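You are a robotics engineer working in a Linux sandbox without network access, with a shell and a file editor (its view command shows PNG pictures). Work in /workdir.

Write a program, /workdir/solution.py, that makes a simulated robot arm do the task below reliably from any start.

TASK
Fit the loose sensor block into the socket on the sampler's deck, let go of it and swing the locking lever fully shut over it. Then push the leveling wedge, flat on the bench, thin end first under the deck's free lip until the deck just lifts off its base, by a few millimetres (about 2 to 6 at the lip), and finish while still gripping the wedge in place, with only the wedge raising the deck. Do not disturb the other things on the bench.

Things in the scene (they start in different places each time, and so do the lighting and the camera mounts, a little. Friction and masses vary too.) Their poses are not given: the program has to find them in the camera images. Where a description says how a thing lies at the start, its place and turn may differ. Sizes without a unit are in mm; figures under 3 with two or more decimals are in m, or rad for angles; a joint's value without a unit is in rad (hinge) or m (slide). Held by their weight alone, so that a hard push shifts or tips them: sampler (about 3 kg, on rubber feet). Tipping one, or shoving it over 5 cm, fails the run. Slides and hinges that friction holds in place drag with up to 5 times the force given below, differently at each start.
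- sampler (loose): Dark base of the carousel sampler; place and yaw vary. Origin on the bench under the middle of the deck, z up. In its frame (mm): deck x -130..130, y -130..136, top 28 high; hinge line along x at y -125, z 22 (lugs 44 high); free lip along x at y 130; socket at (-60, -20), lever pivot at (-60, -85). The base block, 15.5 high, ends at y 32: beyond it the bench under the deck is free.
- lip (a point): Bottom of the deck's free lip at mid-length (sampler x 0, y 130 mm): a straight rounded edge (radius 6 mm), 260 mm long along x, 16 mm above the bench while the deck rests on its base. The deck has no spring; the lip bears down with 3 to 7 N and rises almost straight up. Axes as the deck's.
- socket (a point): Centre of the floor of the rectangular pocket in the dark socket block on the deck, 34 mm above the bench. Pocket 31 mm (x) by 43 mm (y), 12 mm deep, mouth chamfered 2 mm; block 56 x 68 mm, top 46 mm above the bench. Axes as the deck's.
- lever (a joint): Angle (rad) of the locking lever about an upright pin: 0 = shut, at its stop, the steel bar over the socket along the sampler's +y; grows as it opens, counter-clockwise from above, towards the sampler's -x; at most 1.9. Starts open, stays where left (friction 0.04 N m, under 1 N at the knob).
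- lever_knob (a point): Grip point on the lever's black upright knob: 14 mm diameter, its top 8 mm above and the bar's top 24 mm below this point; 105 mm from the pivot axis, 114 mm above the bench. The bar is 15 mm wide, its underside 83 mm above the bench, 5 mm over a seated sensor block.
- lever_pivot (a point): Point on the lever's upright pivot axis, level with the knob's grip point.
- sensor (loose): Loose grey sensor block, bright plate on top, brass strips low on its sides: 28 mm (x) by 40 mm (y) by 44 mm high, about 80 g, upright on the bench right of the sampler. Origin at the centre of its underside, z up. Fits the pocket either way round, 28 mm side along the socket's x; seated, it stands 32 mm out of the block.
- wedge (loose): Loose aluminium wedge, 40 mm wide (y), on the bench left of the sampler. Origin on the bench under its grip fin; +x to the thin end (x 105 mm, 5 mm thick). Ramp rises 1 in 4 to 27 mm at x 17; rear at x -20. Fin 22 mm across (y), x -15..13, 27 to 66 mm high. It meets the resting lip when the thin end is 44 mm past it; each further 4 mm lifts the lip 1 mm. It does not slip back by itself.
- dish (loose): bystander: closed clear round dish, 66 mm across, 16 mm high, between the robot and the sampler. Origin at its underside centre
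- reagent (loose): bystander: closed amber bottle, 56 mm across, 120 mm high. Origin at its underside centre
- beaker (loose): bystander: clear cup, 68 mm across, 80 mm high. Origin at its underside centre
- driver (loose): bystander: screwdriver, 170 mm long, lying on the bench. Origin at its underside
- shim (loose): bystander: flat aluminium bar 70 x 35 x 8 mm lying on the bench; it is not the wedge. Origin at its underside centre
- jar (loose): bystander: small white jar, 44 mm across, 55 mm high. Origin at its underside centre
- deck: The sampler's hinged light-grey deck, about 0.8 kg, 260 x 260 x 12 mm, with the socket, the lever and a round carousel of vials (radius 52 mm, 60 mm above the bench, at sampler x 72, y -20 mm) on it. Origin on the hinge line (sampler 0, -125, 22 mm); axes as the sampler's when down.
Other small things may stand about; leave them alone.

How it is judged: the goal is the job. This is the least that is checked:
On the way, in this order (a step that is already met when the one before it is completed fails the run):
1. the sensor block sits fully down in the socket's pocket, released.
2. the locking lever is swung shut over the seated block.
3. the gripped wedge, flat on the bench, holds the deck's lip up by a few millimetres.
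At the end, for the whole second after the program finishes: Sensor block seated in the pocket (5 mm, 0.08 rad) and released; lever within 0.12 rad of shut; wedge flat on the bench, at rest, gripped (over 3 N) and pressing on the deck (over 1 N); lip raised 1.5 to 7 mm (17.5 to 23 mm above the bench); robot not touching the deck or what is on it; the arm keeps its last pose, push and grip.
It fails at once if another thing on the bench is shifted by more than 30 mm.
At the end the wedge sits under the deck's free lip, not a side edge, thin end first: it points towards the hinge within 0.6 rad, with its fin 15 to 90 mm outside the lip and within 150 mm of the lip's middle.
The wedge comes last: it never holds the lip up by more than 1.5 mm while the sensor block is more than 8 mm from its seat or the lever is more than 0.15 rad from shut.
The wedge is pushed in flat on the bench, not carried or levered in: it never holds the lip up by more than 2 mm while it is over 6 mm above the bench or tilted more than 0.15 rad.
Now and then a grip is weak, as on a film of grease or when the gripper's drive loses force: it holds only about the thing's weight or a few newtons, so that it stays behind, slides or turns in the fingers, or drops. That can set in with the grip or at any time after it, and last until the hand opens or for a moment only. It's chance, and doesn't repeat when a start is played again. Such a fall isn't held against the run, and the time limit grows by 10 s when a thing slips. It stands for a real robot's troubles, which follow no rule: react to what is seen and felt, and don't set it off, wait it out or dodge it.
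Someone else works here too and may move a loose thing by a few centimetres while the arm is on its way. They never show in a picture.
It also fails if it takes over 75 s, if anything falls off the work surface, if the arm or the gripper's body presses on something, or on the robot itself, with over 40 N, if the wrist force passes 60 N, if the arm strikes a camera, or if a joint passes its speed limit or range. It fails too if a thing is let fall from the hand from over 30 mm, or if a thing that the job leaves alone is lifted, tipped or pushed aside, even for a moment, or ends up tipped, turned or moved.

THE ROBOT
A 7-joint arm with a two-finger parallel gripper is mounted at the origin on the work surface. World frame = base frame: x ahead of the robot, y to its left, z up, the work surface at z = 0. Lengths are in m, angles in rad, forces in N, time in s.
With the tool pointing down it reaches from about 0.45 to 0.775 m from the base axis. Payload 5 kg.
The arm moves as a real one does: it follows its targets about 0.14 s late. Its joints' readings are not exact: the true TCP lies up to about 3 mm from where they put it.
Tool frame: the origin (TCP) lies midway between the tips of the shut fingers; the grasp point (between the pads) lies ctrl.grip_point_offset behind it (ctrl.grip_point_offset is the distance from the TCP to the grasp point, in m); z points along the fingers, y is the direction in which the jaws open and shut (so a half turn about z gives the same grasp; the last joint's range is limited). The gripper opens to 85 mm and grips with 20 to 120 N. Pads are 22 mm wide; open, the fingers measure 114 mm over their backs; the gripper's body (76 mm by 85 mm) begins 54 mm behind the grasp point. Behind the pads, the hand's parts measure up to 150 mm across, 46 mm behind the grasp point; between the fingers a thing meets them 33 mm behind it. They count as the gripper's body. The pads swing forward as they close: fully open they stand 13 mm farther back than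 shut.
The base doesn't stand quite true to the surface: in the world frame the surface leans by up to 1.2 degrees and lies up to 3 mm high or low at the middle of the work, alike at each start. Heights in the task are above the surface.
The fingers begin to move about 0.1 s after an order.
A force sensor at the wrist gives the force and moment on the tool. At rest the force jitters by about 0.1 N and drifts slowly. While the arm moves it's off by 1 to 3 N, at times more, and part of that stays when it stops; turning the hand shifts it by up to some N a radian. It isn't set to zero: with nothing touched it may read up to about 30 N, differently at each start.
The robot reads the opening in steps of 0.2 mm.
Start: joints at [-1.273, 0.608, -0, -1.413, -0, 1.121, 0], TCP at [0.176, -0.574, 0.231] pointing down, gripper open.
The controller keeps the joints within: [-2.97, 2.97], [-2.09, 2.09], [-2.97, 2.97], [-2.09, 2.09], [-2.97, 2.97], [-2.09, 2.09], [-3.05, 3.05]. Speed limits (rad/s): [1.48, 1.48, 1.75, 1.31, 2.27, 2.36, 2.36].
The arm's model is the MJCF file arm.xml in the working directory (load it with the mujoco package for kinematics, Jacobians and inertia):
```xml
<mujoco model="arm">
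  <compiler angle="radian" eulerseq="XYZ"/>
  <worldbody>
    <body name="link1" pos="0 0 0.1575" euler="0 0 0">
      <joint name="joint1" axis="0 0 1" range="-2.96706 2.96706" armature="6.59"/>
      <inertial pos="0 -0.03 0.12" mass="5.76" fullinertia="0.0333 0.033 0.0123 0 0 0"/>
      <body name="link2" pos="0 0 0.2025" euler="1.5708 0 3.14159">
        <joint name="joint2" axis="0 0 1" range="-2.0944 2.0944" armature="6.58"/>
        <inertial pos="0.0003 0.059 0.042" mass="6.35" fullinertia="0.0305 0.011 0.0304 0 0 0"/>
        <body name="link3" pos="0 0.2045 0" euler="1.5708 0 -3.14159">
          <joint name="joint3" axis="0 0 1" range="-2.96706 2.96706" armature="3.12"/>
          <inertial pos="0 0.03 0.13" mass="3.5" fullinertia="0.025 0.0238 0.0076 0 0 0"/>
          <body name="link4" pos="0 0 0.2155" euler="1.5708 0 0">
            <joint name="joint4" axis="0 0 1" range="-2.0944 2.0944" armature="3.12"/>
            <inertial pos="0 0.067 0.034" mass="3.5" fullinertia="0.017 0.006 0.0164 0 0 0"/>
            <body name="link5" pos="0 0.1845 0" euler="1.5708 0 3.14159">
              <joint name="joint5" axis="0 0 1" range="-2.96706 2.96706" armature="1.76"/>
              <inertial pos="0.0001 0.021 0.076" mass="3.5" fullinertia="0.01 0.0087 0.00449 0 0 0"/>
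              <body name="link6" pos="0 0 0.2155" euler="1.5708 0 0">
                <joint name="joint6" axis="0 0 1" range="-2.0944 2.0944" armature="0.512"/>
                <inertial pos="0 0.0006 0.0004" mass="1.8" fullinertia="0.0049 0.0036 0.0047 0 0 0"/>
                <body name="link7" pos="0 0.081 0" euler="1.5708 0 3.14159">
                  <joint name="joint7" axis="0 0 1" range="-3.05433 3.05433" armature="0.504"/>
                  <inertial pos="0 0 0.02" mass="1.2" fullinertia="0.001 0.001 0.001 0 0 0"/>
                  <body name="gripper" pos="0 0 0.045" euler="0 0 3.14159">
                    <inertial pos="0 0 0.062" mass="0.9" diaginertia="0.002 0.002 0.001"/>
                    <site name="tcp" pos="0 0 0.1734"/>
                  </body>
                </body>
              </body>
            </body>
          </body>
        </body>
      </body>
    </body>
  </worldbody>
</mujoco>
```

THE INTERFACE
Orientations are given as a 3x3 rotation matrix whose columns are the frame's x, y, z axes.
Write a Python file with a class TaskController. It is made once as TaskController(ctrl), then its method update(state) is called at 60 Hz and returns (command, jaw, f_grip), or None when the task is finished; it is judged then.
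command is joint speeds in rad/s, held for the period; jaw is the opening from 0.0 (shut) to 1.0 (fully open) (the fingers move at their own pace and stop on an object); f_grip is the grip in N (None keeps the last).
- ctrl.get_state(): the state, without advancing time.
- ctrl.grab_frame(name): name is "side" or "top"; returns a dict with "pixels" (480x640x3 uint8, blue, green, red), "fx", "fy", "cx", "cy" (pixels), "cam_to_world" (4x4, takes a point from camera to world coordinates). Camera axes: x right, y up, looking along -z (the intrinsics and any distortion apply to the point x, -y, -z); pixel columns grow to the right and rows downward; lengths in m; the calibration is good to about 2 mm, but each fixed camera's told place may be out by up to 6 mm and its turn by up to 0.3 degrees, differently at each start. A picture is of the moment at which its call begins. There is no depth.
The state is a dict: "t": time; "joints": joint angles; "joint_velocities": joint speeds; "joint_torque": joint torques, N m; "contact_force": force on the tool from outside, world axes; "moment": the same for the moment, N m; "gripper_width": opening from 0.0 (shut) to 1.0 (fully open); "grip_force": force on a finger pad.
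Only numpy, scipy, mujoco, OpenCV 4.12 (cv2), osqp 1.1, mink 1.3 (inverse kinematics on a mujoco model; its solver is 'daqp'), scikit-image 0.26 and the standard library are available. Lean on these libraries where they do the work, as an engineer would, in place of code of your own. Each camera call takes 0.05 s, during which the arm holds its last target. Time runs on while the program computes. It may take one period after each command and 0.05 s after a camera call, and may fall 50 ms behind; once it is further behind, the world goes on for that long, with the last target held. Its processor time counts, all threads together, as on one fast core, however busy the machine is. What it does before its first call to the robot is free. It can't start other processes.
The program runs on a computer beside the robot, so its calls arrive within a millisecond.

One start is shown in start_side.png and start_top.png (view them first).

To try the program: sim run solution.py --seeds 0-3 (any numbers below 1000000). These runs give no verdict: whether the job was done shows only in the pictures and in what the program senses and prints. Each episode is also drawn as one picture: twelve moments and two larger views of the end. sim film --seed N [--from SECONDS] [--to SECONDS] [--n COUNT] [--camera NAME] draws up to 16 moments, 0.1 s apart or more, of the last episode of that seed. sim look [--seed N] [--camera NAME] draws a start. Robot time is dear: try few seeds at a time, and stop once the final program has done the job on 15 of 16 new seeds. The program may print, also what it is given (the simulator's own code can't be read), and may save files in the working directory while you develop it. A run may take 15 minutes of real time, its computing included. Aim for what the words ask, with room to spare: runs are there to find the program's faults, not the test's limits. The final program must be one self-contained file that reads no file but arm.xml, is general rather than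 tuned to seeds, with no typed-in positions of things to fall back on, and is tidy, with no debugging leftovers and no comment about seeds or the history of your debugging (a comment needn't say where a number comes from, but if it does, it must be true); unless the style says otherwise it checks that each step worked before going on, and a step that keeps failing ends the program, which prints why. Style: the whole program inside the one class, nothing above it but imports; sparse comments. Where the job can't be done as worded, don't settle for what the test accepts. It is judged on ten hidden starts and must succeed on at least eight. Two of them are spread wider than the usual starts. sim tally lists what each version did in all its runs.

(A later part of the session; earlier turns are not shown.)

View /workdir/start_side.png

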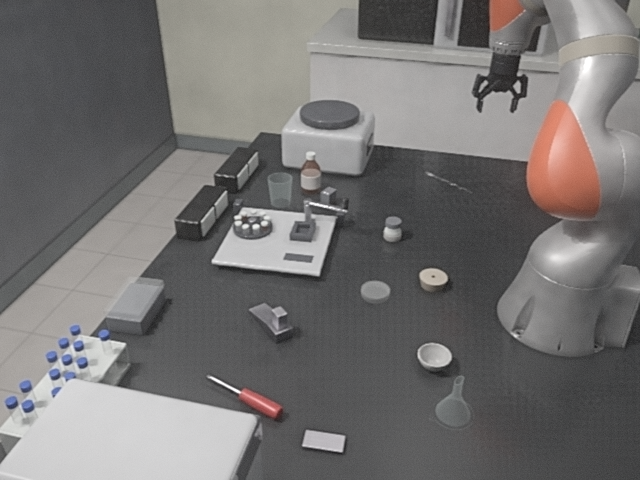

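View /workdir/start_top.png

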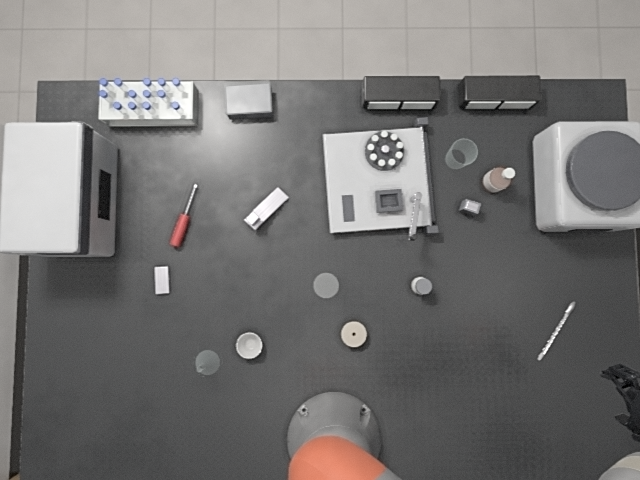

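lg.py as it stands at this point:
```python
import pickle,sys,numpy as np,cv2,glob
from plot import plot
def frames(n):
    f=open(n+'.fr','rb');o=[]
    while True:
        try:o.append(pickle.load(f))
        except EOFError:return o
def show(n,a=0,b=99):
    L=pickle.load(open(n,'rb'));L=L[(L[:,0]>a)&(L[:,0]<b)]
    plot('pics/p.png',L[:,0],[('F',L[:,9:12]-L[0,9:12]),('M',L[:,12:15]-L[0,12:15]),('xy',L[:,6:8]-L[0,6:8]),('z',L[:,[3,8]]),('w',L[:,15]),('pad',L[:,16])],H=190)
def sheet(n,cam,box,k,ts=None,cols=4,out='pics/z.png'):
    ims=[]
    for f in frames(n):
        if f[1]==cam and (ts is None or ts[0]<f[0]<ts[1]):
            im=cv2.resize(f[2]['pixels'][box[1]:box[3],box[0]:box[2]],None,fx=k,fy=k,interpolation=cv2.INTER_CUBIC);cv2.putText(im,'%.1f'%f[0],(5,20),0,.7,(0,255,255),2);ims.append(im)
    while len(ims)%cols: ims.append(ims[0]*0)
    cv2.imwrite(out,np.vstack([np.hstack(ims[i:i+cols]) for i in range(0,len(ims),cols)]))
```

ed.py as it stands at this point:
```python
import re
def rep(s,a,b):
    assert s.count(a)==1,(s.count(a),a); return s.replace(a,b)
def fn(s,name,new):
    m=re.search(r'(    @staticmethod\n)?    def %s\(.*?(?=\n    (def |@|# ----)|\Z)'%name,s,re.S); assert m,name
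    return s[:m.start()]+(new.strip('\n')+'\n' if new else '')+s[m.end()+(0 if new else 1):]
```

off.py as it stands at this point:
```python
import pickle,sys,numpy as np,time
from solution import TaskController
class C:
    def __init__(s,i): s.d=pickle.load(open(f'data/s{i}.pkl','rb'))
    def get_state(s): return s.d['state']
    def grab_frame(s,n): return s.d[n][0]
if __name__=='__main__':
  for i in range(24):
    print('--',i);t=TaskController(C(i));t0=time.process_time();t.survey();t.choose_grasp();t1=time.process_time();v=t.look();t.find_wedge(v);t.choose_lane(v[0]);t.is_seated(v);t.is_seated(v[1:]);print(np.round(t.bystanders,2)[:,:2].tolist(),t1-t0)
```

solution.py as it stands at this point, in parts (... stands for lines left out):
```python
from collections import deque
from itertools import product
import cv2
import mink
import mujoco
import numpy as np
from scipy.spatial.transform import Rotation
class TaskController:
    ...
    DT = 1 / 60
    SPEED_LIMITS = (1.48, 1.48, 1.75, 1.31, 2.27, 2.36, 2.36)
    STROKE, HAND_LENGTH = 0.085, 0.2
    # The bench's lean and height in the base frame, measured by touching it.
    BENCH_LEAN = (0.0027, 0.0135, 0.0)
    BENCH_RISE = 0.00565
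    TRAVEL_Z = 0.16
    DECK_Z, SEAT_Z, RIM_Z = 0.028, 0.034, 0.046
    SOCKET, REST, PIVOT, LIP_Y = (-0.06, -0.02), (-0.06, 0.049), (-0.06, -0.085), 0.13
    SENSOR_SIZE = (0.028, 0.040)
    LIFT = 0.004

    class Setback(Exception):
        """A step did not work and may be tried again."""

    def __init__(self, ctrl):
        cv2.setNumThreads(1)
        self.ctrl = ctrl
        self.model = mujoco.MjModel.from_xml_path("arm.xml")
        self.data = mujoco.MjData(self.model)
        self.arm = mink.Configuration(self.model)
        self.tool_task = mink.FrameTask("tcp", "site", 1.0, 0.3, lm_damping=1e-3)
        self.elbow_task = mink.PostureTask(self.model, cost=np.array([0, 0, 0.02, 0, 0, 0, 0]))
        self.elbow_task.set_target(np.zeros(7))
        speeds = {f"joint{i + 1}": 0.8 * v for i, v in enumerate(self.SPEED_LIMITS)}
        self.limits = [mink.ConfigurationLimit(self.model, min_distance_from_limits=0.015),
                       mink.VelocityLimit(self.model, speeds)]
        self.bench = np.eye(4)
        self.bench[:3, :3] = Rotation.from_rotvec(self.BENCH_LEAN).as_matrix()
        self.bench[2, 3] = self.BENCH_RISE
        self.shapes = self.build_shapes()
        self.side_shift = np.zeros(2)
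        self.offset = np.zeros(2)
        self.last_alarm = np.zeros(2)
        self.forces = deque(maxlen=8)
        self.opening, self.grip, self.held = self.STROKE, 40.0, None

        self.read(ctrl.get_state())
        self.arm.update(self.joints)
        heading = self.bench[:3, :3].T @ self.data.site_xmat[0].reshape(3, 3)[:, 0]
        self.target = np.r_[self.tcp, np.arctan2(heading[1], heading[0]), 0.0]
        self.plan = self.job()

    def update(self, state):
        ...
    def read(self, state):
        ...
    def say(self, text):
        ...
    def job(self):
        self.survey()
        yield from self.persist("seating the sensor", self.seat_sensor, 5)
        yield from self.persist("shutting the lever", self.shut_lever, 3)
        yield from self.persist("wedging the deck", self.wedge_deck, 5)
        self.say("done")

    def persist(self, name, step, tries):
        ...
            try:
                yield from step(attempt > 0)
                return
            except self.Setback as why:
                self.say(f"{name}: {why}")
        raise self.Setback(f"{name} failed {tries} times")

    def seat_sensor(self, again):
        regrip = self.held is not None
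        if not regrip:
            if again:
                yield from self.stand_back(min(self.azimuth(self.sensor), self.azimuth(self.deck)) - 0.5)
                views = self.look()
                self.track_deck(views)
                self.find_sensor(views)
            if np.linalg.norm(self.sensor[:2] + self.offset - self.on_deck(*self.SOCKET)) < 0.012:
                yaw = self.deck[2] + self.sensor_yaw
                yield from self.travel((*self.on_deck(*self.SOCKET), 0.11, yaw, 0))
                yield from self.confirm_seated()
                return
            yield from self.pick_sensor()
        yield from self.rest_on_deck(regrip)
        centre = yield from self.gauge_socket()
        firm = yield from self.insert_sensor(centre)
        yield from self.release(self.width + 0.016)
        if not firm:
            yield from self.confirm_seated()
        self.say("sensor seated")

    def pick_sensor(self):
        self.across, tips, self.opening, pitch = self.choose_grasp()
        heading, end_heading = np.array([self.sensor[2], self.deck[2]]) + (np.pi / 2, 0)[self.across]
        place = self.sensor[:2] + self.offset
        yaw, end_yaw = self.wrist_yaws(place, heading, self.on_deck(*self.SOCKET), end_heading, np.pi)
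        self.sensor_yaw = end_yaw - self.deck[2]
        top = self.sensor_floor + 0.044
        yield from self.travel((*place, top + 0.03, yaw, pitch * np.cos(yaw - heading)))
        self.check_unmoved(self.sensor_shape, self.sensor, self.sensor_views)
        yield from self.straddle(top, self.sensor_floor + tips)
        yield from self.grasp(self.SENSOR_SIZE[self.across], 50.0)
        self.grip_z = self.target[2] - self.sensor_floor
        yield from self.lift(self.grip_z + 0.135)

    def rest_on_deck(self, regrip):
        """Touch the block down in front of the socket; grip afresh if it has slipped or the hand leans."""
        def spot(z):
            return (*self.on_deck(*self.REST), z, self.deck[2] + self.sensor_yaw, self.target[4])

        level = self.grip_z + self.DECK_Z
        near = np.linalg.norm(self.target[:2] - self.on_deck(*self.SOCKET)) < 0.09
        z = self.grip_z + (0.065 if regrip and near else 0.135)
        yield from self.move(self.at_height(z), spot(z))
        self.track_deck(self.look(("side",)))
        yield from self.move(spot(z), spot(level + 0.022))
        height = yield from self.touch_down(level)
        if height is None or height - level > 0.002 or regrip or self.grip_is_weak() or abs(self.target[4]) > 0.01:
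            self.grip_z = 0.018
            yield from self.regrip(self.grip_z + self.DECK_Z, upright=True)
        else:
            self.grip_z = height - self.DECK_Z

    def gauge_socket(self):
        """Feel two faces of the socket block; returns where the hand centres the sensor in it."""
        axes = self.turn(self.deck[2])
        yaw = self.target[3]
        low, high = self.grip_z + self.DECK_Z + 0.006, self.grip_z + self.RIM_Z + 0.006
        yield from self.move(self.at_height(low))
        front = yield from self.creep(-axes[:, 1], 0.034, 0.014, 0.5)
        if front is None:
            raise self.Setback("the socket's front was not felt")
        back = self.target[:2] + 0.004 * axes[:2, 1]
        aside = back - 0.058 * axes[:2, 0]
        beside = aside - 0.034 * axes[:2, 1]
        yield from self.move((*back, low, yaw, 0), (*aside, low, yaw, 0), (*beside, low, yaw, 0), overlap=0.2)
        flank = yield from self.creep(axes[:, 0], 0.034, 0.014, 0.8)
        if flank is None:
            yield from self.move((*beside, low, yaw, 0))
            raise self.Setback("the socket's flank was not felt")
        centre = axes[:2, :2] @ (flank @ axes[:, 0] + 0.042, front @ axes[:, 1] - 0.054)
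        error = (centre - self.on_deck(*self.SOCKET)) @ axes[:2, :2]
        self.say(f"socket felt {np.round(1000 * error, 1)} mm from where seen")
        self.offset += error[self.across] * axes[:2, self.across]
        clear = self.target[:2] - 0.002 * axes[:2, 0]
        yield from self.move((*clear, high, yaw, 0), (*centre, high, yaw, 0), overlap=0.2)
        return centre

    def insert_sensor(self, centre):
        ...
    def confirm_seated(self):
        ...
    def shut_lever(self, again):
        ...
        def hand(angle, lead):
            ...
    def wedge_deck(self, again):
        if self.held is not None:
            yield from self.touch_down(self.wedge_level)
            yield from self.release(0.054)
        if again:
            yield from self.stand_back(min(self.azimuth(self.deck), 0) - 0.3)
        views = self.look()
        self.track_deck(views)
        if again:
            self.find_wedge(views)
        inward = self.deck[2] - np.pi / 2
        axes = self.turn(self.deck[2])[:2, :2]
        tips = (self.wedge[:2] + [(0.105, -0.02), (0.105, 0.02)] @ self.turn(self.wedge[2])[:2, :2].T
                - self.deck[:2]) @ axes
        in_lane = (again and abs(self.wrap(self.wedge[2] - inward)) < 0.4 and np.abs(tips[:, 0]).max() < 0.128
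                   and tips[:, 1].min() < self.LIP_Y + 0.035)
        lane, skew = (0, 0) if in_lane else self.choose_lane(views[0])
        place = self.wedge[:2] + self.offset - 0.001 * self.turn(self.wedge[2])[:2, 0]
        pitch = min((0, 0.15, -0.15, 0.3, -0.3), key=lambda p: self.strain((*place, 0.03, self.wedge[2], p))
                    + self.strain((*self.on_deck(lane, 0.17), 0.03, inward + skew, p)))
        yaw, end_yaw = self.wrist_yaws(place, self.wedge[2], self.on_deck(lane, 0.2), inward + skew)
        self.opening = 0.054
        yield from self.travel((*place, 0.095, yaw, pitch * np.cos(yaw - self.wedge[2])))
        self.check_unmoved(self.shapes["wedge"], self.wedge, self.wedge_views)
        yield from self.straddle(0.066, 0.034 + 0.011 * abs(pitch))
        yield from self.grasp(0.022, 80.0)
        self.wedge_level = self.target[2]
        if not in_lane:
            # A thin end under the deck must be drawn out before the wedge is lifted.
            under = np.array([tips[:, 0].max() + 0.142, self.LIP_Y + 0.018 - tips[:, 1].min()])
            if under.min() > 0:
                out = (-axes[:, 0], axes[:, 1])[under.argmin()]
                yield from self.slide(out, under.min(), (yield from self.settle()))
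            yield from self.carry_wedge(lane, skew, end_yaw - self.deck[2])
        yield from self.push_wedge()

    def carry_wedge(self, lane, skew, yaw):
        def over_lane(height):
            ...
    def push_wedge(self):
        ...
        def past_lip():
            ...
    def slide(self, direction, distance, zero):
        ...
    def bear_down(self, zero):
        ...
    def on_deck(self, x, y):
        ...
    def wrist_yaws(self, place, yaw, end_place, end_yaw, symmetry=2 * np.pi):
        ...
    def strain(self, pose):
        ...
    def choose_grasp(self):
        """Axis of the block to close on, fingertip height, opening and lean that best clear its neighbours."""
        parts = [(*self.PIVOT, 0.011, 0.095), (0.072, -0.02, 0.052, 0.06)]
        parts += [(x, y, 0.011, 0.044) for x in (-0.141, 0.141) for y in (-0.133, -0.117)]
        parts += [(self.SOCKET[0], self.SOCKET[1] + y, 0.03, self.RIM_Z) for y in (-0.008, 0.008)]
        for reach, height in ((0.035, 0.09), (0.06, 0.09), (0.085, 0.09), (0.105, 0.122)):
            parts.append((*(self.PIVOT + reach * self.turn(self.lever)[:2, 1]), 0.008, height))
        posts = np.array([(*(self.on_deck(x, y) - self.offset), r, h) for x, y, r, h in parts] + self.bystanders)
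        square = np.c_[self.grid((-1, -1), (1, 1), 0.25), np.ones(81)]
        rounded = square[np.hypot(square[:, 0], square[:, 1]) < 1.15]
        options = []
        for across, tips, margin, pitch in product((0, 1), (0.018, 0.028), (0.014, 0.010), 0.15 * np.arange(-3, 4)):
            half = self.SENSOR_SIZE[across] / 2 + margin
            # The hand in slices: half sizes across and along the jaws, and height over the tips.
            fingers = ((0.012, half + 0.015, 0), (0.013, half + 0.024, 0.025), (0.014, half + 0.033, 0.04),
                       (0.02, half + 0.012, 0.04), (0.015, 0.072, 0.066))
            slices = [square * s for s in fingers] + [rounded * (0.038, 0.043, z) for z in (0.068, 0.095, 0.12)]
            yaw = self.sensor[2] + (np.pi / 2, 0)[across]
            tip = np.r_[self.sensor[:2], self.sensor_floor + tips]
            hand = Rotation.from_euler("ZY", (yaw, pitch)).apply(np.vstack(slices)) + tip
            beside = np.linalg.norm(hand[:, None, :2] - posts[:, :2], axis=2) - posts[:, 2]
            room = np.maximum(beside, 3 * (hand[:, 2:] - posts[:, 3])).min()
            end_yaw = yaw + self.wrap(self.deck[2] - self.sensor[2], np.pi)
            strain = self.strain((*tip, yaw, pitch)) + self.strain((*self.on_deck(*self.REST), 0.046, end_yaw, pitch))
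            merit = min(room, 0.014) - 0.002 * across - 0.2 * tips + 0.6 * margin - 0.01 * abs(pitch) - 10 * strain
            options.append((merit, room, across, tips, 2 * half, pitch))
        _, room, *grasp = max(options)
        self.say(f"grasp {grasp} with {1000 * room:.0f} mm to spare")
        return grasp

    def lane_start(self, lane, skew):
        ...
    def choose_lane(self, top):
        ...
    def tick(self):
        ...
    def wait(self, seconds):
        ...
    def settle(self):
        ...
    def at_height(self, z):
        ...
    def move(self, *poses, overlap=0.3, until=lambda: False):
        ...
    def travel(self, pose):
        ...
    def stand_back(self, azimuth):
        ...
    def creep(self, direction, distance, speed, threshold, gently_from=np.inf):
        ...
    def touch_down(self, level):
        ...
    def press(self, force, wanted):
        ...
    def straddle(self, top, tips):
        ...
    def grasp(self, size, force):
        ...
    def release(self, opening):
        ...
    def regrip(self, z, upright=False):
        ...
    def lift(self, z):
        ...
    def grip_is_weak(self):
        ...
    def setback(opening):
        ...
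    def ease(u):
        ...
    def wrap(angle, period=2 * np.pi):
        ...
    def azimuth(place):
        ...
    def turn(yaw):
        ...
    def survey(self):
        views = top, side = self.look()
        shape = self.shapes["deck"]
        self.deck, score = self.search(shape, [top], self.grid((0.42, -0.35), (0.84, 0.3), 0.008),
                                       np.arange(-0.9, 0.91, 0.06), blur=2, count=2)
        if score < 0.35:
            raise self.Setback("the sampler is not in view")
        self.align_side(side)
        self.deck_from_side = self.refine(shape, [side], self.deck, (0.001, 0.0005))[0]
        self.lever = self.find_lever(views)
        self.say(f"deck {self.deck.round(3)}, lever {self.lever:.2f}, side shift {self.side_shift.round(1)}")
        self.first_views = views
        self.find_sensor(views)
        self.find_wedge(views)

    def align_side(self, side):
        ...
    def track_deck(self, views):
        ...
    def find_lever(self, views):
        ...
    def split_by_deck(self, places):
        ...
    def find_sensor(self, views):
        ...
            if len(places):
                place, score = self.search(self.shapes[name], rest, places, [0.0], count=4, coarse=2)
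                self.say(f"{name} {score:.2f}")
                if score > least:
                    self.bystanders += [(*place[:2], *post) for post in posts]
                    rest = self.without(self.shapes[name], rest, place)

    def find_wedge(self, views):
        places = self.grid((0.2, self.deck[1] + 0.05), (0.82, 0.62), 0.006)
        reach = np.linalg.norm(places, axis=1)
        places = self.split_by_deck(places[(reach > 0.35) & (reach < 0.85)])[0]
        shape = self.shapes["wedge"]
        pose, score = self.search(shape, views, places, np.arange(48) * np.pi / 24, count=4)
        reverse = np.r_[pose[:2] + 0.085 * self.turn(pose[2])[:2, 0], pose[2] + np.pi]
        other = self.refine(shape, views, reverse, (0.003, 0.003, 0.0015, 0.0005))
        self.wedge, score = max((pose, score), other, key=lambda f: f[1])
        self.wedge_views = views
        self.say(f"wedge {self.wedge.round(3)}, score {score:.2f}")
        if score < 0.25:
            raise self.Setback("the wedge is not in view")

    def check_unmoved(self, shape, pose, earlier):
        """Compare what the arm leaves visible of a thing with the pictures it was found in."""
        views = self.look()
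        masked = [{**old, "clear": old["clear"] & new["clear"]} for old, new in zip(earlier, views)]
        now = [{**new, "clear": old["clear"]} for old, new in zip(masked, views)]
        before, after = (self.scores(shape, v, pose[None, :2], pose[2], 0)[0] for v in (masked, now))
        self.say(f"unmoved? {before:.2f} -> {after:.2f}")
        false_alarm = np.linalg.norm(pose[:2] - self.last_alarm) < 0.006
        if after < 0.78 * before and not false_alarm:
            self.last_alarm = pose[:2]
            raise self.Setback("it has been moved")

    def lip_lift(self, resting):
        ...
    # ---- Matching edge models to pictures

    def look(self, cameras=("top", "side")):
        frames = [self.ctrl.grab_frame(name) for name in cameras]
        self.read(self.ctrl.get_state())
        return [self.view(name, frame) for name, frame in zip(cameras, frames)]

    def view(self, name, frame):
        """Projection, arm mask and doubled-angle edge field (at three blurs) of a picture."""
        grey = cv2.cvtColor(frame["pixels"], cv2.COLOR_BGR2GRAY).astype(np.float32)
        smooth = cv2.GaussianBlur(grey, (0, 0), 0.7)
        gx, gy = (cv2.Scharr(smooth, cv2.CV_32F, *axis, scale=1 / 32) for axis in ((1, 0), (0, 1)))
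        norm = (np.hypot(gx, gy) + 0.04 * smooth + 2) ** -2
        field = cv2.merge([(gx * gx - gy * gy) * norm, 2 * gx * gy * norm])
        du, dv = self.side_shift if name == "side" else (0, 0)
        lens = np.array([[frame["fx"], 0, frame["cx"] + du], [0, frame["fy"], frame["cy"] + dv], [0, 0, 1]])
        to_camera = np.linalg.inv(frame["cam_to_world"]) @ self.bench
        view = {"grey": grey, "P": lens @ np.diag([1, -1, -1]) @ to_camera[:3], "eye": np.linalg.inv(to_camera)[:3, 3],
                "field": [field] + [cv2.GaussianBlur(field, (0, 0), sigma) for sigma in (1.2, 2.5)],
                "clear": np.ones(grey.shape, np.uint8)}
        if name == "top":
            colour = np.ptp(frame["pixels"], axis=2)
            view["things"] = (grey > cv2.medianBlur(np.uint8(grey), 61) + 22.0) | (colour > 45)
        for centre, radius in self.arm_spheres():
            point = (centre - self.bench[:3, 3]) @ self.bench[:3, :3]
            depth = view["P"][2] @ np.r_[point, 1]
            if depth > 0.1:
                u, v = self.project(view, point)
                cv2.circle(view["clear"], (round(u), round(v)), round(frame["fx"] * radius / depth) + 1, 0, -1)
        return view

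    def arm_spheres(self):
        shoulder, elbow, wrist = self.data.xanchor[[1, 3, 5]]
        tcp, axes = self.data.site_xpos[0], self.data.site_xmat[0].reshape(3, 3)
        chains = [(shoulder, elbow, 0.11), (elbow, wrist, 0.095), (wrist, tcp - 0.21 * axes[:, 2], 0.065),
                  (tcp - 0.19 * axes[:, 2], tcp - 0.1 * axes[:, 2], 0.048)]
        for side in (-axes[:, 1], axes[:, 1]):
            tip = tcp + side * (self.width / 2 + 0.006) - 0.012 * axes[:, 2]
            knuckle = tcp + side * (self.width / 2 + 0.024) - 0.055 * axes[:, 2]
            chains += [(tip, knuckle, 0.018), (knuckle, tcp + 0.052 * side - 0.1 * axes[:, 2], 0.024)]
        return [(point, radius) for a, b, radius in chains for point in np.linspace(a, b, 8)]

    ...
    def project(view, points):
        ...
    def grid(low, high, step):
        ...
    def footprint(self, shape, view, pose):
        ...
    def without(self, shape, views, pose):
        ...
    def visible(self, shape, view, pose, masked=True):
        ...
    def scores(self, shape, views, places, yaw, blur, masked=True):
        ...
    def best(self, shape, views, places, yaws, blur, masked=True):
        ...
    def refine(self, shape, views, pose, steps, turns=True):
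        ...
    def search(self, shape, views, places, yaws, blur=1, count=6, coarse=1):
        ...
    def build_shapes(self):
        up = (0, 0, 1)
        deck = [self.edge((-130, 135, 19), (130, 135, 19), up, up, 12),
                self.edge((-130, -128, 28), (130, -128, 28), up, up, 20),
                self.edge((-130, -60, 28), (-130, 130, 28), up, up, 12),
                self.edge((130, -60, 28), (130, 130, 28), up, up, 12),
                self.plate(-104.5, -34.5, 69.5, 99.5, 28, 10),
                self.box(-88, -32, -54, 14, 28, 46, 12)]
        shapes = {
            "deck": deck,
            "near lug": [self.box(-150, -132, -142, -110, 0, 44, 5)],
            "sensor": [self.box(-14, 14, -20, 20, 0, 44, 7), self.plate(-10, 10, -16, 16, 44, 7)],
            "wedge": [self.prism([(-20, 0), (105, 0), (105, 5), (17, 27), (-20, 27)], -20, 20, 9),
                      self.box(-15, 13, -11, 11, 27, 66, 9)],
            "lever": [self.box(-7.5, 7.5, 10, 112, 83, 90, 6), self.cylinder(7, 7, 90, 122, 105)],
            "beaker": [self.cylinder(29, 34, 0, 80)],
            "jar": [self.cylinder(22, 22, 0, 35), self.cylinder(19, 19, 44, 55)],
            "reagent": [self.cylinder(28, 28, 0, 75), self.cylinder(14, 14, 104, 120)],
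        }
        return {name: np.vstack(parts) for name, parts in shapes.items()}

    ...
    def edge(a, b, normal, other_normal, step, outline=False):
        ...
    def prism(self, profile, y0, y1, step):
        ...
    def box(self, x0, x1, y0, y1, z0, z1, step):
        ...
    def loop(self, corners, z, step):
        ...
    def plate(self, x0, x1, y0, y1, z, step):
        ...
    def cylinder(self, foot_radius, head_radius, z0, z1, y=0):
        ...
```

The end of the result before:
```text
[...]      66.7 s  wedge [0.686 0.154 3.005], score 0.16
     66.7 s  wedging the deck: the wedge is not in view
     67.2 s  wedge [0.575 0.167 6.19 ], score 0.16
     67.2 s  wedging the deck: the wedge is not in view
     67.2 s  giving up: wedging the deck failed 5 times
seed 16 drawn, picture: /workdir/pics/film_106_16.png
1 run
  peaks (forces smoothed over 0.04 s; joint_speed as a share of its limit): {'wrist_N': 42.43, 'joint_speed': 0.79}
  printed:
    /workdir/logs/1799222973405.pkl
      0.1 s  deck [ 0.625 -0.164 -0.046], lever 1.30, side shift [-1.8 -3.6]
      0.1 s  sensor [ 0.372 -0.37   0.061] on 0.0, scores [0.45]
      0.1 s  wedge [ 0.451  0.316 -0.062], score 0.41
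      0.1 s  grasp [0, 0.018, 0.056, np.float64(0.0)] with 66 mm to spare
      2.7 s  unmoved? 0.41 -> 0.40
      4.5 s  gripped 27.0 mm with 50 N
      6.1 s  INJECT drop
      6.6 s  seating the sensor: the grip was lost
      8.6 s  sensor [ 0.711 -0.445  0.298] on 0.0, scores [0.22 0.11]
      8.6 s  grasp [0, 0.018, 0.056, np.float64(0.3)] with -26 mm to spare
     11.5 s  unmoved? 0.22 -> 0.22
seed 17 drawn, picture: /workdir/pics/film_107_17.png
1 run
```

```bash
cd /workdir; python - <<'E'
from lg import *
a=[f for f in frames('logs/1799222859379.pkl') if f[0]>64][:2]
b=[f for f in frames('logs/1799222973405.pkl') if f[0]>7][:2]
R=lambda im:cv2.resize(im,None,fx=3,fy=3,interpolation=cv2.INTER_CUBIC)
cv2.imwrite('pics/z.png',np.vstack([np.hstack([R(a[0][2]['pixels'][90:310,170:490]),R(a[1][2]['pixels'][150:370,140:460])]),np.hstack([R(b[0][2]['pixels'][110:330,270:590]),R(b[1][2]['pixels'][130:350,170:490])])]))
E
```

View /workdir/pics/z.png

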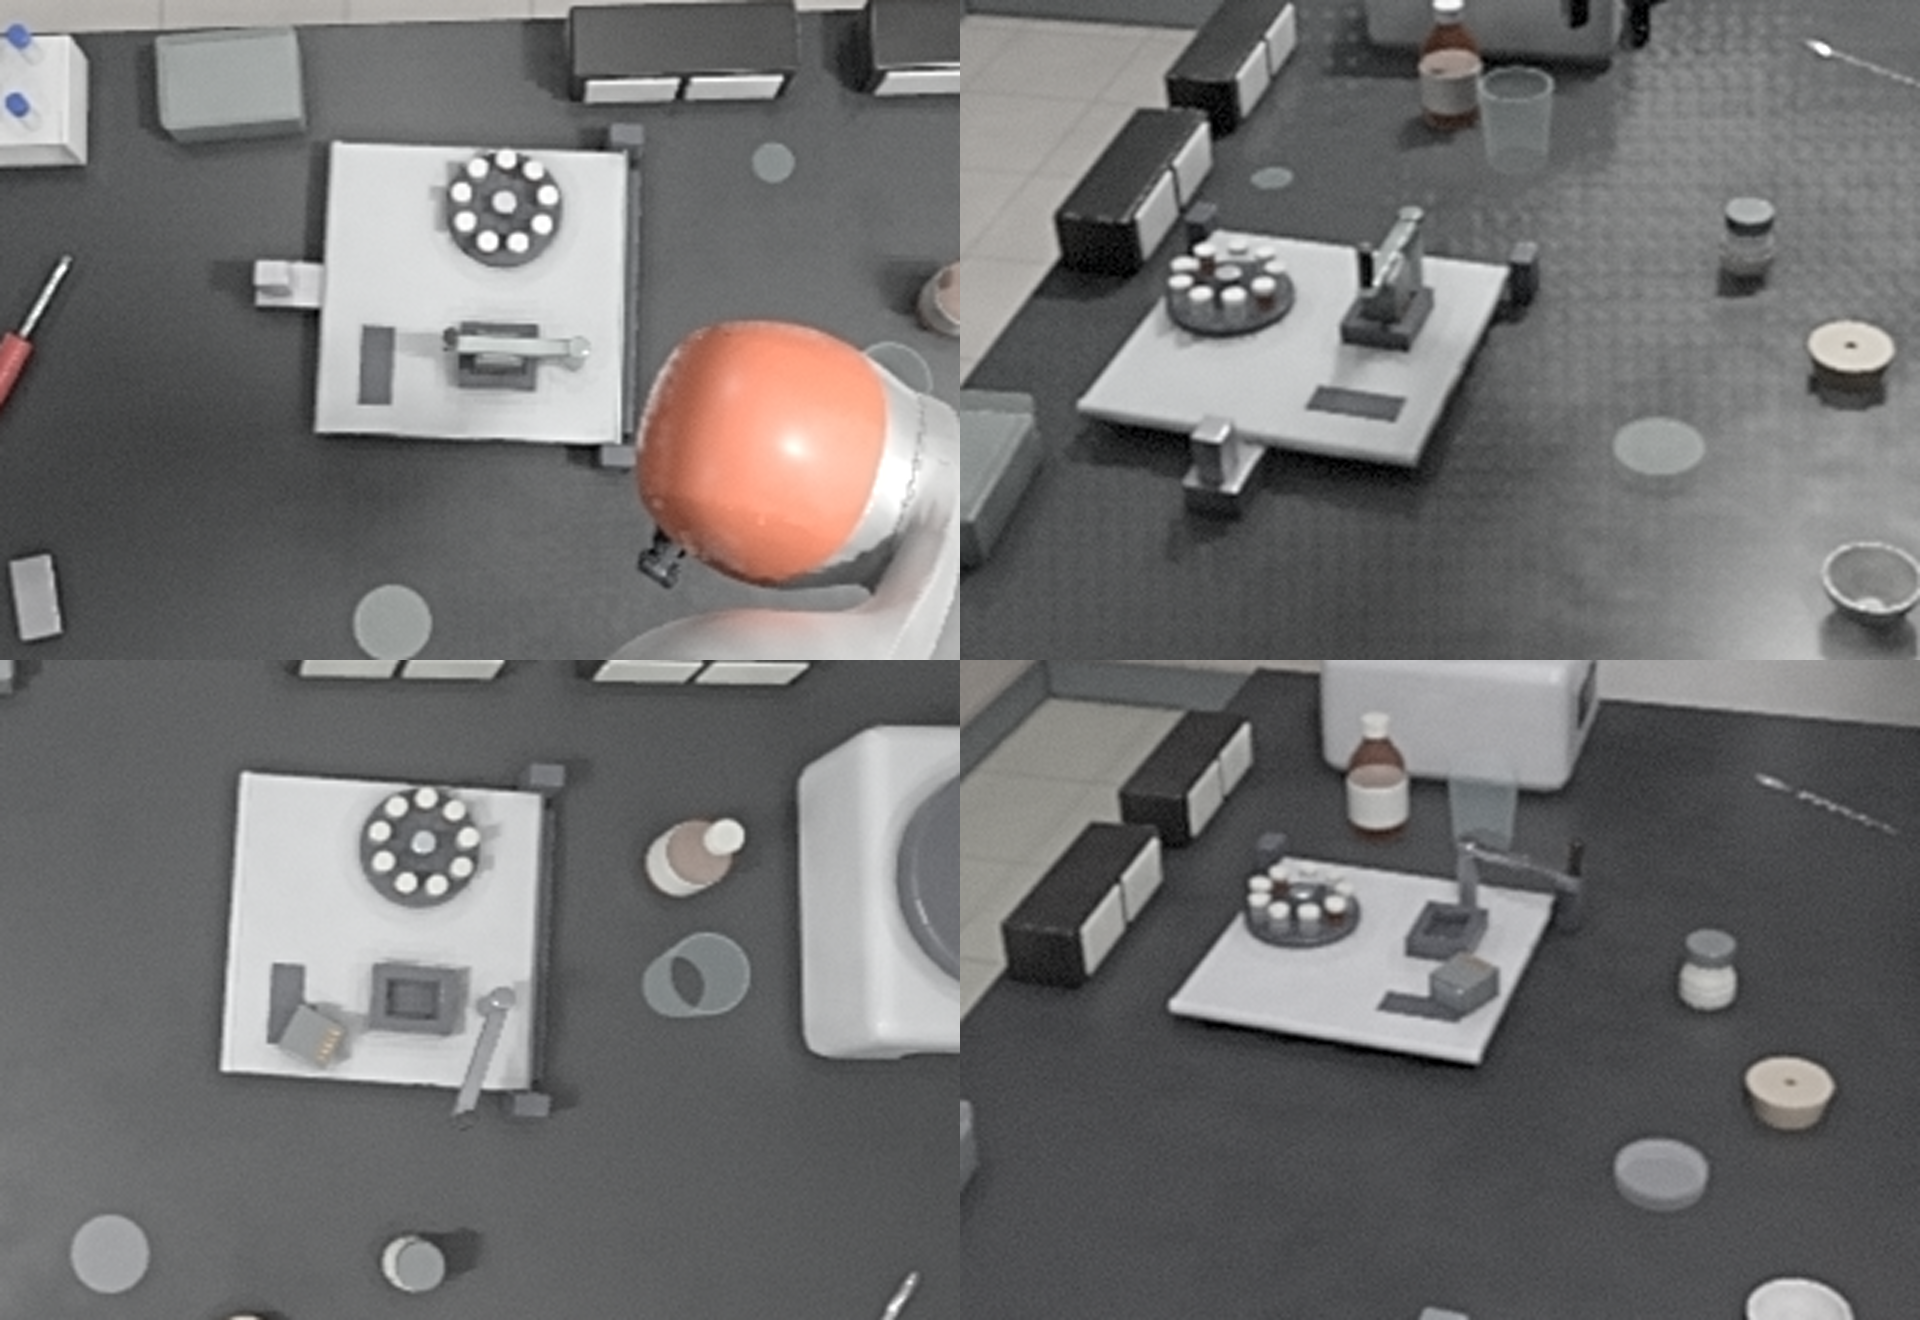

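```bash
cd /workdir; cat > e8.py <<'E'
from ed import *
s=open('solution.py').read()
s=rep(s,"""    SENSOR_SIZE = (0.028, 0.040)
""","""    SENSOR_SIZE = (0.028, 0.040)
    # Ways the block can rest: its height then, and the axes of its shape that the jaws may close on.
    RESTS = {"upright": (0.044, (0, 1)), "on its edge": (0.040, (0,)), "on its face": (0.028, (1,))}
""")
s=fn(s,'seat_sensor','''
    def seat_sensor(self, again):
        regrip = self.held is not None
        if regrip and self.lie != "upright":
            yield from self.touch_down(self.DECK_Z + self.grip_z)
            yield from self.release(self.width + 0.02)
            regrip = False
        if not regrip:
            if again:
                yield from self.stand_back(min(self.azimuth(self.sensor), self.azimuth(self.deck), -0.3) - 0.5)
                views = self.look()
                self.track_deck(views)
                self.lever = self.find_lever(views)
                self.find_sensor(views)
            off_socket = np.linalg.norm(self.sensor[:2] + self.offset - self.on_deck(*self.SOCKET))
            if self.lie == "upright" and off_socket < 0.012:
                yield from self.travel((*self.on_deck(*self.SOCKET), 0.11, self.deck[2] + self.sensor_yaw, 0))
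                yield from self.confirm_seated()
                return
            yield from self.pick_sensor()
            if self.lie != "upright":
                yield from self.stand_sensor_up()
        yield from self.rest_on_deck(regrip)
        centre = yield from self.gauge_socket()
        firm = yield from self.insert_sensor(centre)
        yield from self.release(self.width + 0.016)
        if not firm:
            yield from self.confirm_seated()
        self.say("sensor seated")
''')
s=fn(s,'pick_sensor','''
    def pick_sensor(self):
        self.across, tips, self.opening, pitch = self.choose_grasp()
        quarter = (np.pi / 2, 0)[self.across]
        heading = self.sensor[2] + quarter
        end_heading = self.deck[2] + (quarter if self.lie == "upright" else np.pi / 2)
        place = self.sensor[:2] + self.offset
        yaw, end_yaw = self.wrist_yaws(place, heading, self.on_deck(*self.SOCKET), end_heading, np.pi)
        self.sensor_yaw, self.facing = end_yaw - self.deck[2], np.cos(yaw - heading)
        top = self.sensor_floor + self.RESTS[self.lie][0]
        yield from self.travel((*place, top + 0.03, yaw, pitch * self.facing))
        self.check_unmoved(self.sensor_shape, self.sensor, self.sensor_views)
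        yield from self.straddle(top, self.sensor_floor + tips)
        yield from self.grasp(self.SENSOR_SIZE[self.across], 50.0)
        self.grip_z = self.target[2] - self.sensor_floor
        yield from self.lift(self.grip_z + 0.135)

    def stand_sensor_up(self):
        """Lay a fallen block on the deck's free part, take it aslant and turn it on to its foot."""
        def pose(height, pitch):
            return (*self.on_deck(-0.03, 0.075), self.DECK_Z + height, self.deck[2] + self.sensor_yaw, pitch)

        size, middle, lean = self.held, self.RESTS[self.lie][0] / 2, self.facing * np.pi / 4
        yield from self.move(pose(self.target[2] - self.DECK_Z, 0), pose(self.grip_z + 0.015, 0))
        yield from self.touch_down(self.DECK_Z + self.grip_z)
        yield from self.release(size + 0.012)
        yield from self.move(pose(middle, 0), pose(middle, lean))
        yield from self.grasp(size, self.grip)
        yield from self.move(pose(0.042, lean), pose(0.042, -lean))
        self.lie = "upright"
        yield from self.touch_down(self.DECK_Z + 0.022)
        self.grip_z = 0.018
        yield from self.regrip(self.DECK_Z + self.grip_z, upright=True)
        if self.across == 1:
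            self.sensor_yaw -= np.copysign(np.pi / 2, self.sensor_yaw)
''')
s=rep(s,"""            return (*self.on_deck(*self.REST), z,""","""            return (*self.on_deck(self.REST[0], self.REST[1] + 0.008 * regrip), z,""")
s=rep(s,"""< 0.09
        z = self.grip_z + (0.065 if regrip and near else 0.135)""","""< 0.11
        z = self.grip_z + (0.065 if near and self.target[2] < 0.1 else 0.135)""")
s=rep(s,"creep(-axes[:, 1], 0.034,","creep(-axes[:, 1], 0.044,")
s=rep(s,"""        for across, tips, margin, pitch in product((0, 1), (0.018, 0.028), (0.014, 0.010), 0.15 * np.arange(-3, 4)):
""","""        top, axes = self.RESTS[self.lie]
        depths = max(0.008, top - 0.026), top - 0.016
        pitches = (0, -0.15, 0.15, -0.3, 0.3, -0.45, 0.45) if self.lie == "upright" else (0,)
        for across, tips, margin, pitch in product(axes, depths, (0.014, 0.010), pitches):
""")
s=rep(s,"""        self.first_views = views
        self.find_sensor(views)
        self.find_wedge(views)
""","""        self.find_sensor(views)
        self.find_wedge(views)
        self.background = self.without(self.shapes["wedge"], self.without(self.sensor_shape, views, self.sensor),
                                       self.wedge)
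""")
s=rep(s,"        self.last_alarm = np.zeros(2)\n","        self.last_alarm = np.zeros(2)\n        self.background = None\n")
s=fn(s,'find_sensor','''
    def foreground(self, views):
        """The views less the edges of all that stood about at the start, but for the block and the wedge."""
        return [{**new, "field": [a - b for a, b in zip(new["field"], old["field"])]}
                for new, old in zip(views, self.background)]

    def find_sensor(self, views):
        places = self.grid((0.15, -0.65), (0.82, self.deck[1] + 0.2), 0.004)
        reach = np.linalg.norm(places, axis=1)
        on_bench, on_deck = self.split_by_deck(places[(reach > 0.33) & (reach < 0.85)])
        yaws = np.arange(12) * np.pi / 12
        if self.background is None:
            # The jar looks much like the block: it is ruled out where it is the better match.
            jar, score = self.search(self.shapes["jar"], views, on_bench, [0.0], count=4, coarse=2)
            around = self.grid(jar[:2] - 0.02, jar[:2] + 0.02, 0.004)
            is_jar = score > self.search(self.shapes["upright"], views, around, yaws, count=2)[1]
            pictures = self.without(self.shapes["jar"], views, jar) if is_jar else views
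            searches = [("upright", 0.0, on_bench)]
        else:
            pictures = self.foreground(views)
            searches = [(lie, *level) for lie in self.RESTS for level in ((0.0, on_bench), (self.DECK_Z, on_deck))]
        found = []
        for lie, floor, places in searches:
            shape = self.shapes[lie] + floor * np.eye(13)[2]
            pose, score = self.search(shape, pictures, places, yaws, count=6 if len(searches) == 1 else 2)
            self.say(f"   {lie} {floor} {pose.round(3)} {score:.2f}")
            found.append((score + 0.03 * (lie == "upright"), lie, floor, shape, pose))
        score, lie, floor, shape, pose = max(found, key=lambda f: f[0])
        if score < 0.22:
            raise self.Setback("the sensor block is not in view")
        if lie != "upright":
            pose[2] = self.fallen_yaw(lie, views, pose, floor)
        self.say(f"sensor {lie} at {pose.round(3)}")
        self.lie, self.sensor, self.sensor_floor, self.sensor_shape, self.sensor_views = lie, pose, floor, shape, views
        self.find_neighbours(views, on_bench)

    def fallen_yaw(self, lie, views, pose, floor):
        """Of the yaws that fit a fallen block's outline, the one that puts its brass strips where brass is seen."""
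        along, aside = self.grid((-0.017, -0.013), (-0.009, 0.013), 0.002).T
        level = np.full(len(along), 1.0)
        if lie == "on its face":
            yaws = pose[2] + np.arange(4) * np.pi / 2
            strips = [(np.c_[along, aside, 0.028 * level], (0, 0, 1))]
        else:
            yaws = pose[2] + np.arange(2) * np.pi
            strips = [(np.c_[0.014 * side * level, along, 0.02 + aside], (side, 0, 0)) for side in (-1, 1)]
        brass = np.zeros(len(yaws))
        for (i, yaw), view, (points, normal) in product(enumerate(yaws), views, strips):
            points = points @ self.turn(yaw).T + (*pose[:2], floor)
            ray = view["eye"] - points.mean(0)
            facing = max(0, ray @ self.turn(yaw) @ normal / np.linalg.norm(ray))
            pixels = np.float32(self.project(view, points))[None]
            brass[i] += facing * cv2.remap(view["warmth"], pixels, None, cv2.INTER_LINEAR).mean()
        self.say(f"brass {brass.round(1)}")
        return yaws[brass.argmax()]

    def find_neighbours(self, views, places):
        """Note the tall things near the block as posts (x, y, radius, height)."""
        views = self.without(self.sensor_shape, views, self.sensor)
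        for name in ("deck", "near lug"):
            views = self.without(self.shapes[name], views, self.deck)
        distance = np.linalg.norm(places - self.sensor[:2], axis=1)
        self.bystanders = []
        for name, posts, within, least in (("jar", [(0.022, 0.055)], 0.18, 0.21),
                                           ("reagent", [(0.028, 0.082), (0.023, 0.094), (0.015, 0.12)], 0.2, 0.19),
                                           ("beaker", [(0.034, 0.08)], 0.14, 0.095)):
            near = places[(distance > 0.04) & (distance < within)]
            if len(near):
                pose, score = self.search(self.shapes[name], views, near, [0.0], count=4, coarse=2)
                if score > least:
                    self.bystanders += [(*pose[:2], *post) for post in posts]
                    views = self.without(self.shapes[name], views, pose)
''')
s=fn(s,'find_wedge','''
    def find_wedge(self, views):
        pictures = views if self.background is None else self.foreground(views)
        places = self.grid((0.2, self.deck[1] + 0.05), (0.82, 0.62), 0.006)
        reach = np.linalg.norm(places, axis=1)
        places = self.split_by_deck(places[(reach > 0.35) & (reach < 0.85)])[0]
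        shape = self.shapes["wedge"]
        pose, score = self.search(shape, pictures, places, np.arange(48) * np.pi / 24, count=4)
        reverse = np.r_[pose[:2] + 0.085 * self.turn(pose[2])[:2, 0], pose[2] + np.pi]
        found = [(pose, score), self.refine(shape, pictures, reverse, (0.003, 0.003, 0.0015, 0.0005))]
        if self.background is not None and max(f[1] for f in found) < 0.3:
            # The thin end may be hidden under the deck.
            shape = shape[shape[:, 0] < 0.035]
            places = self.grid((-0.12, self.LIP_Y + 0.03), (0.12, self.LIP_Y + 0.11), 0.004)
            places = places @ self.turn(self.deck[2])[:2, :2].T + self.deck[:2]
            found.append(self.search(shape, pictures, places, self.deck[2] - np.pi / 2 + np.arange(-5, 6) * 0.1))
        pose, score = max(found, key=lambda f: f[1])
        self.say(f"wedge at {pose.round(3)} {np.round([f[1] for f in found], 2)}")
        if score < 0.22:
            raise self.Setback("the wedge is not in view")
        self.wedge, self.wedge_views = pose, views
''')
s=rep(s,"""            "sensor": [self.box(-14, 14, -20, 20, 0, 44, 7), self.plate(-10, 10, -16, 16, 44, 7)],
""","""            "upright": [self.box(-14, 14, -20, 20, 0, 44, 7), self.plate(-10, 10, -16, 16, 44, 7)],
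            "on its edge": [self.box(-14, 14, -22, 22, 0, 40, 7)],
            "on its face": [self.box(-22, 22, -20, 20, 0, 28, 7)],
""")
a=s.index("    def view(self");b=s.index("    def arm_spheres")
s=s[:a]+'''    def view(self, name, frame):
        """A picture's projection, arm mask, colour cues and doubled-angle edge field at three blurs."""
        du, dv = self.side_shift if name == "side" else (0, 0)
        lens = np.array([[frame["fx"], 0, frame["cx"] + du], [0, frame["fy"], frame["cy"] + dv], [0, 0, 1]])
        to_camera = np.linalg.inv(frame["cam_to_world"]) @ self.bench
        grey = cv2.cvtColor(frame["pixels"], cv2.COLOR_BGR2GRAY)
        view = {"P": lens @ np.diag([1, -1, -1]) @ to_camera[:3], "eye": np.linalg.inv(to_camera)[:3, 3],
                "grey": np.float32(grey), "warmth": np.float32(frame["pixels"][..., 2]) - frame["pixels"][..., 0],
                "clear": np.ones_like(grey)}
        for centre, radius in self.arm_spheres():
            point = (centre - self.bench[:3, 3]) @ self.bench[:3, :3]
            depth = view["P"][2] @ np.r_[point, 1]
            if depth > 0.1:
                u, v = self.project(view, point)
                cv2.circle(view["clear"], (round(u), round(v)), round(frame["fx"] * radius / depth) + 1, 0, -1)
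        if name == "top":
            view["things"] = (view["grey"] - cv2.medianBlur(grey, 61) > 22) | (view["warmth"] > 45)
        smooth = cv2.GaussianBlur(view["grey"], (0, 0), 0.7)
        gx, gy = (cv2.Scharr(smooth, cv2.CV_32F, *axis, scale=1 / 32) for axis in ((1, 0), (0, 1)))
        norm = view["clear"] / (np.hypot(gx, gy) + 0.04 * smooth + 2) ** 2
        field = cv2.merge([(gx * gx - gy * gy) * norm, 2 * gx * gy * norm])
        view["field"] = [field] + [cv2.GaussianBlur(field, (0, 0), sigma) for sigma in (1.2, 2.5)]
        return view

'''+s[b:]
open('solution.py','w').write(s)
E
python e8.py
cat > t4.py <<'E'
import sys,numpy as np,time
from lg import frames
from off import C
from solution import TaskController
import io,contextlib
def replay(n,t0,what):
    F=frames(n);t=TaskController(C(0))
    def V(k):
        o=[]
        for f in F[k:k+2]:
            t.read(dict(C(0).d['state'],joints=f[3],gripper_width=f[4]/.085));o.append(t.view(f[1],f[2]))
        return o
    t.look=lambda:V(0)
    with contextlib.redirect_stdout(io.StringIO()): t.survey()
    k=[i for i,f in enumerate(F) if f[1]=='top' and f[0]>t0][0];v=V(k);a=time.process_time()
    try:
        t.track_deck(v);print('lever',t.lever,t.find_lever(v));getattr(t,what)(v)
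    except t.Setback as e: print(e)
    print('cpu',time.process_time()-a)
if __name__=='__main__':
    replay('logs/1799222859379.pkl',64,'find_wedge');replay('logs/1799222973405.pkl',7,'find_sensor')
    for n in ['1799222859379','1799222674294','1799222674417','1799222751992']: replay('logs/%s.pkl'%n,4,'find_sensor')
    replay('logs/1799221360664.pkl',30.5,'find_wedge')
E
OMP_NUM_THREADS=1 python t4.py
```

```text
  0.2 s  the sampler has moved by [ 0.    -0.003 -0.014]
  0.2 s  lever score 0.29
lever 1.3400000000000003 1.3877787807814457e-17
  0.2 s  wedge at [ 0.693  0.177 -1.591] [0.28 0.16 0.39]
cpu 0.29682415900000003
  0.2 s  lever score 0.21
lever 1.3000000000000003 1.3000000000000003
  0.2 s     upright 0.0 [ 0.488 -0.123  1.894] 0.05
  0.2 s     upright 0.028 [ 0.519 -0.104  0.18 ] 0.11
  0.2 s     on its edge 0.0 [ 0.486 -0.126  1.845] 0.06
  0.2 s     on its edge 0.028 [ 0.526 -0.094 -0.46 ] 0.14
  0.2 s     on its face 0.0 [ 0.49  -0.133  1.782] 0.06
  0.2 s     on its face 0.028 [ 0.53  -0.096  1.174] 0.24
  0.2 s  brass [20.2 -1.1 -5.6  0.9]
  0.2 s  sensor on its face at [ 0.53  -0.096  1.174]
cpu 0.523390987
  0.2 s  lever score 0.21
lever 1.3400000000000003 1.3400000000000003
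  0.2 s     upright 0.0 [ 0.476 -0.48   0.667] 0.33
  0.2 s     upright 0.028 [0.682 0.14  0.667] 0.01
  0.2 s     on its edge 0.0 [ 0.474 -0.459  1.577] 0.28
  0.2 s     on its edge 0.028 [ 0.539 -0.085  0.192] 0.01
  0.2 s     on its face 0.0 [ 0.475 -0.469  1.595] 0.26
  0.2 s     on its face 0.028 [0.66  0.132 0.752] 0.02
  0.2 s  sensor upright at [ 0.476 -0.48   0.667]
cpu 0.6645398689999995
  0.2 s  lever score 0.22
lever 1.36 1.36
  0.2 s     upright 0.0 [ 0.506 -0.383  2.88 ] 0.34
  0.2 s     upright 0.028 [ 0.483 -0.11   1.309] 0.03
  0.2 s     on its edge 0.0 [ 0.507 -0.385  2.899] 0.31
  0.2 s     on its edge 0.028 [ 0.486 -0.115  1.36 ] 0.05
  0.2 s     on its face 0.0 [ 0.512 -0.393  1.275] 0.17
  0.2 s     on its face 0.028 [ 0.487 -0.119  2.921] 0.04
  0.2 s  sensor upright at [ 0.506 -0.383  2.88 ]
cpu 0.6138712769999994
  0.2 s  lever score 0.22
lever 1.2600000000000002 1.2600000000000002
  0.2 s     upright 0.0 [ 0.508 -0.361  0.303] 0.41
  0.2 s     upright 0.028 [0.547 0.05  1.068] 0.02
  0.2 s     on its edge 0.0 [ 0.508 -0.363  0.262] 0.40
  0.2 s     on its edge 0.028 [ 0.612 -0.126 -0.019] 0.02
  0.2 s     on its face 0.0 [ 0.503 -0.367  1.917] 0.23
  0.2 s     on its face 0.028 [ 0.518 -0.081  2.954] 0.04
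  0.2 s  sensor upright at [ 0.508 -0.361  0.303]
cpu 0.7738236769999993
  0.2 s  lever score 0.22
lever 1.3200000000000003 1.3200000000000003
  0.2 s     upright 0.0 [ 0.464 -0.257  2.7  ] 0.39
  0.2 s     upright 0.028 [ 0.507 -0.008  0.503] 0.02
  0.2 s     on its edge 0.0 [ 0.465 -0.259  2.733] 0.34
  0.2 s     on its edge 0.028 [ 0.559 -0.083  2.861] 0.01
  0.2 s     on its face 0.0 [ 0.469 -0.262  1.114] 0.18
  0.2 s     on its face 0.028 [ 0.547 -0.063  2.56 ] 0.01
  0.2 s  sensor upright at [ 0.464 -0.257  2.7  ]
cpu 0.6239857289999993
  0.2 s  lever score 0.26
lever 1.4800000000000002 1.3877787807814457e-17
  0.2 s  wedge at [0.418 0.26  0.025] [0.48 0.26]
cpu 0.2559609080000005
```

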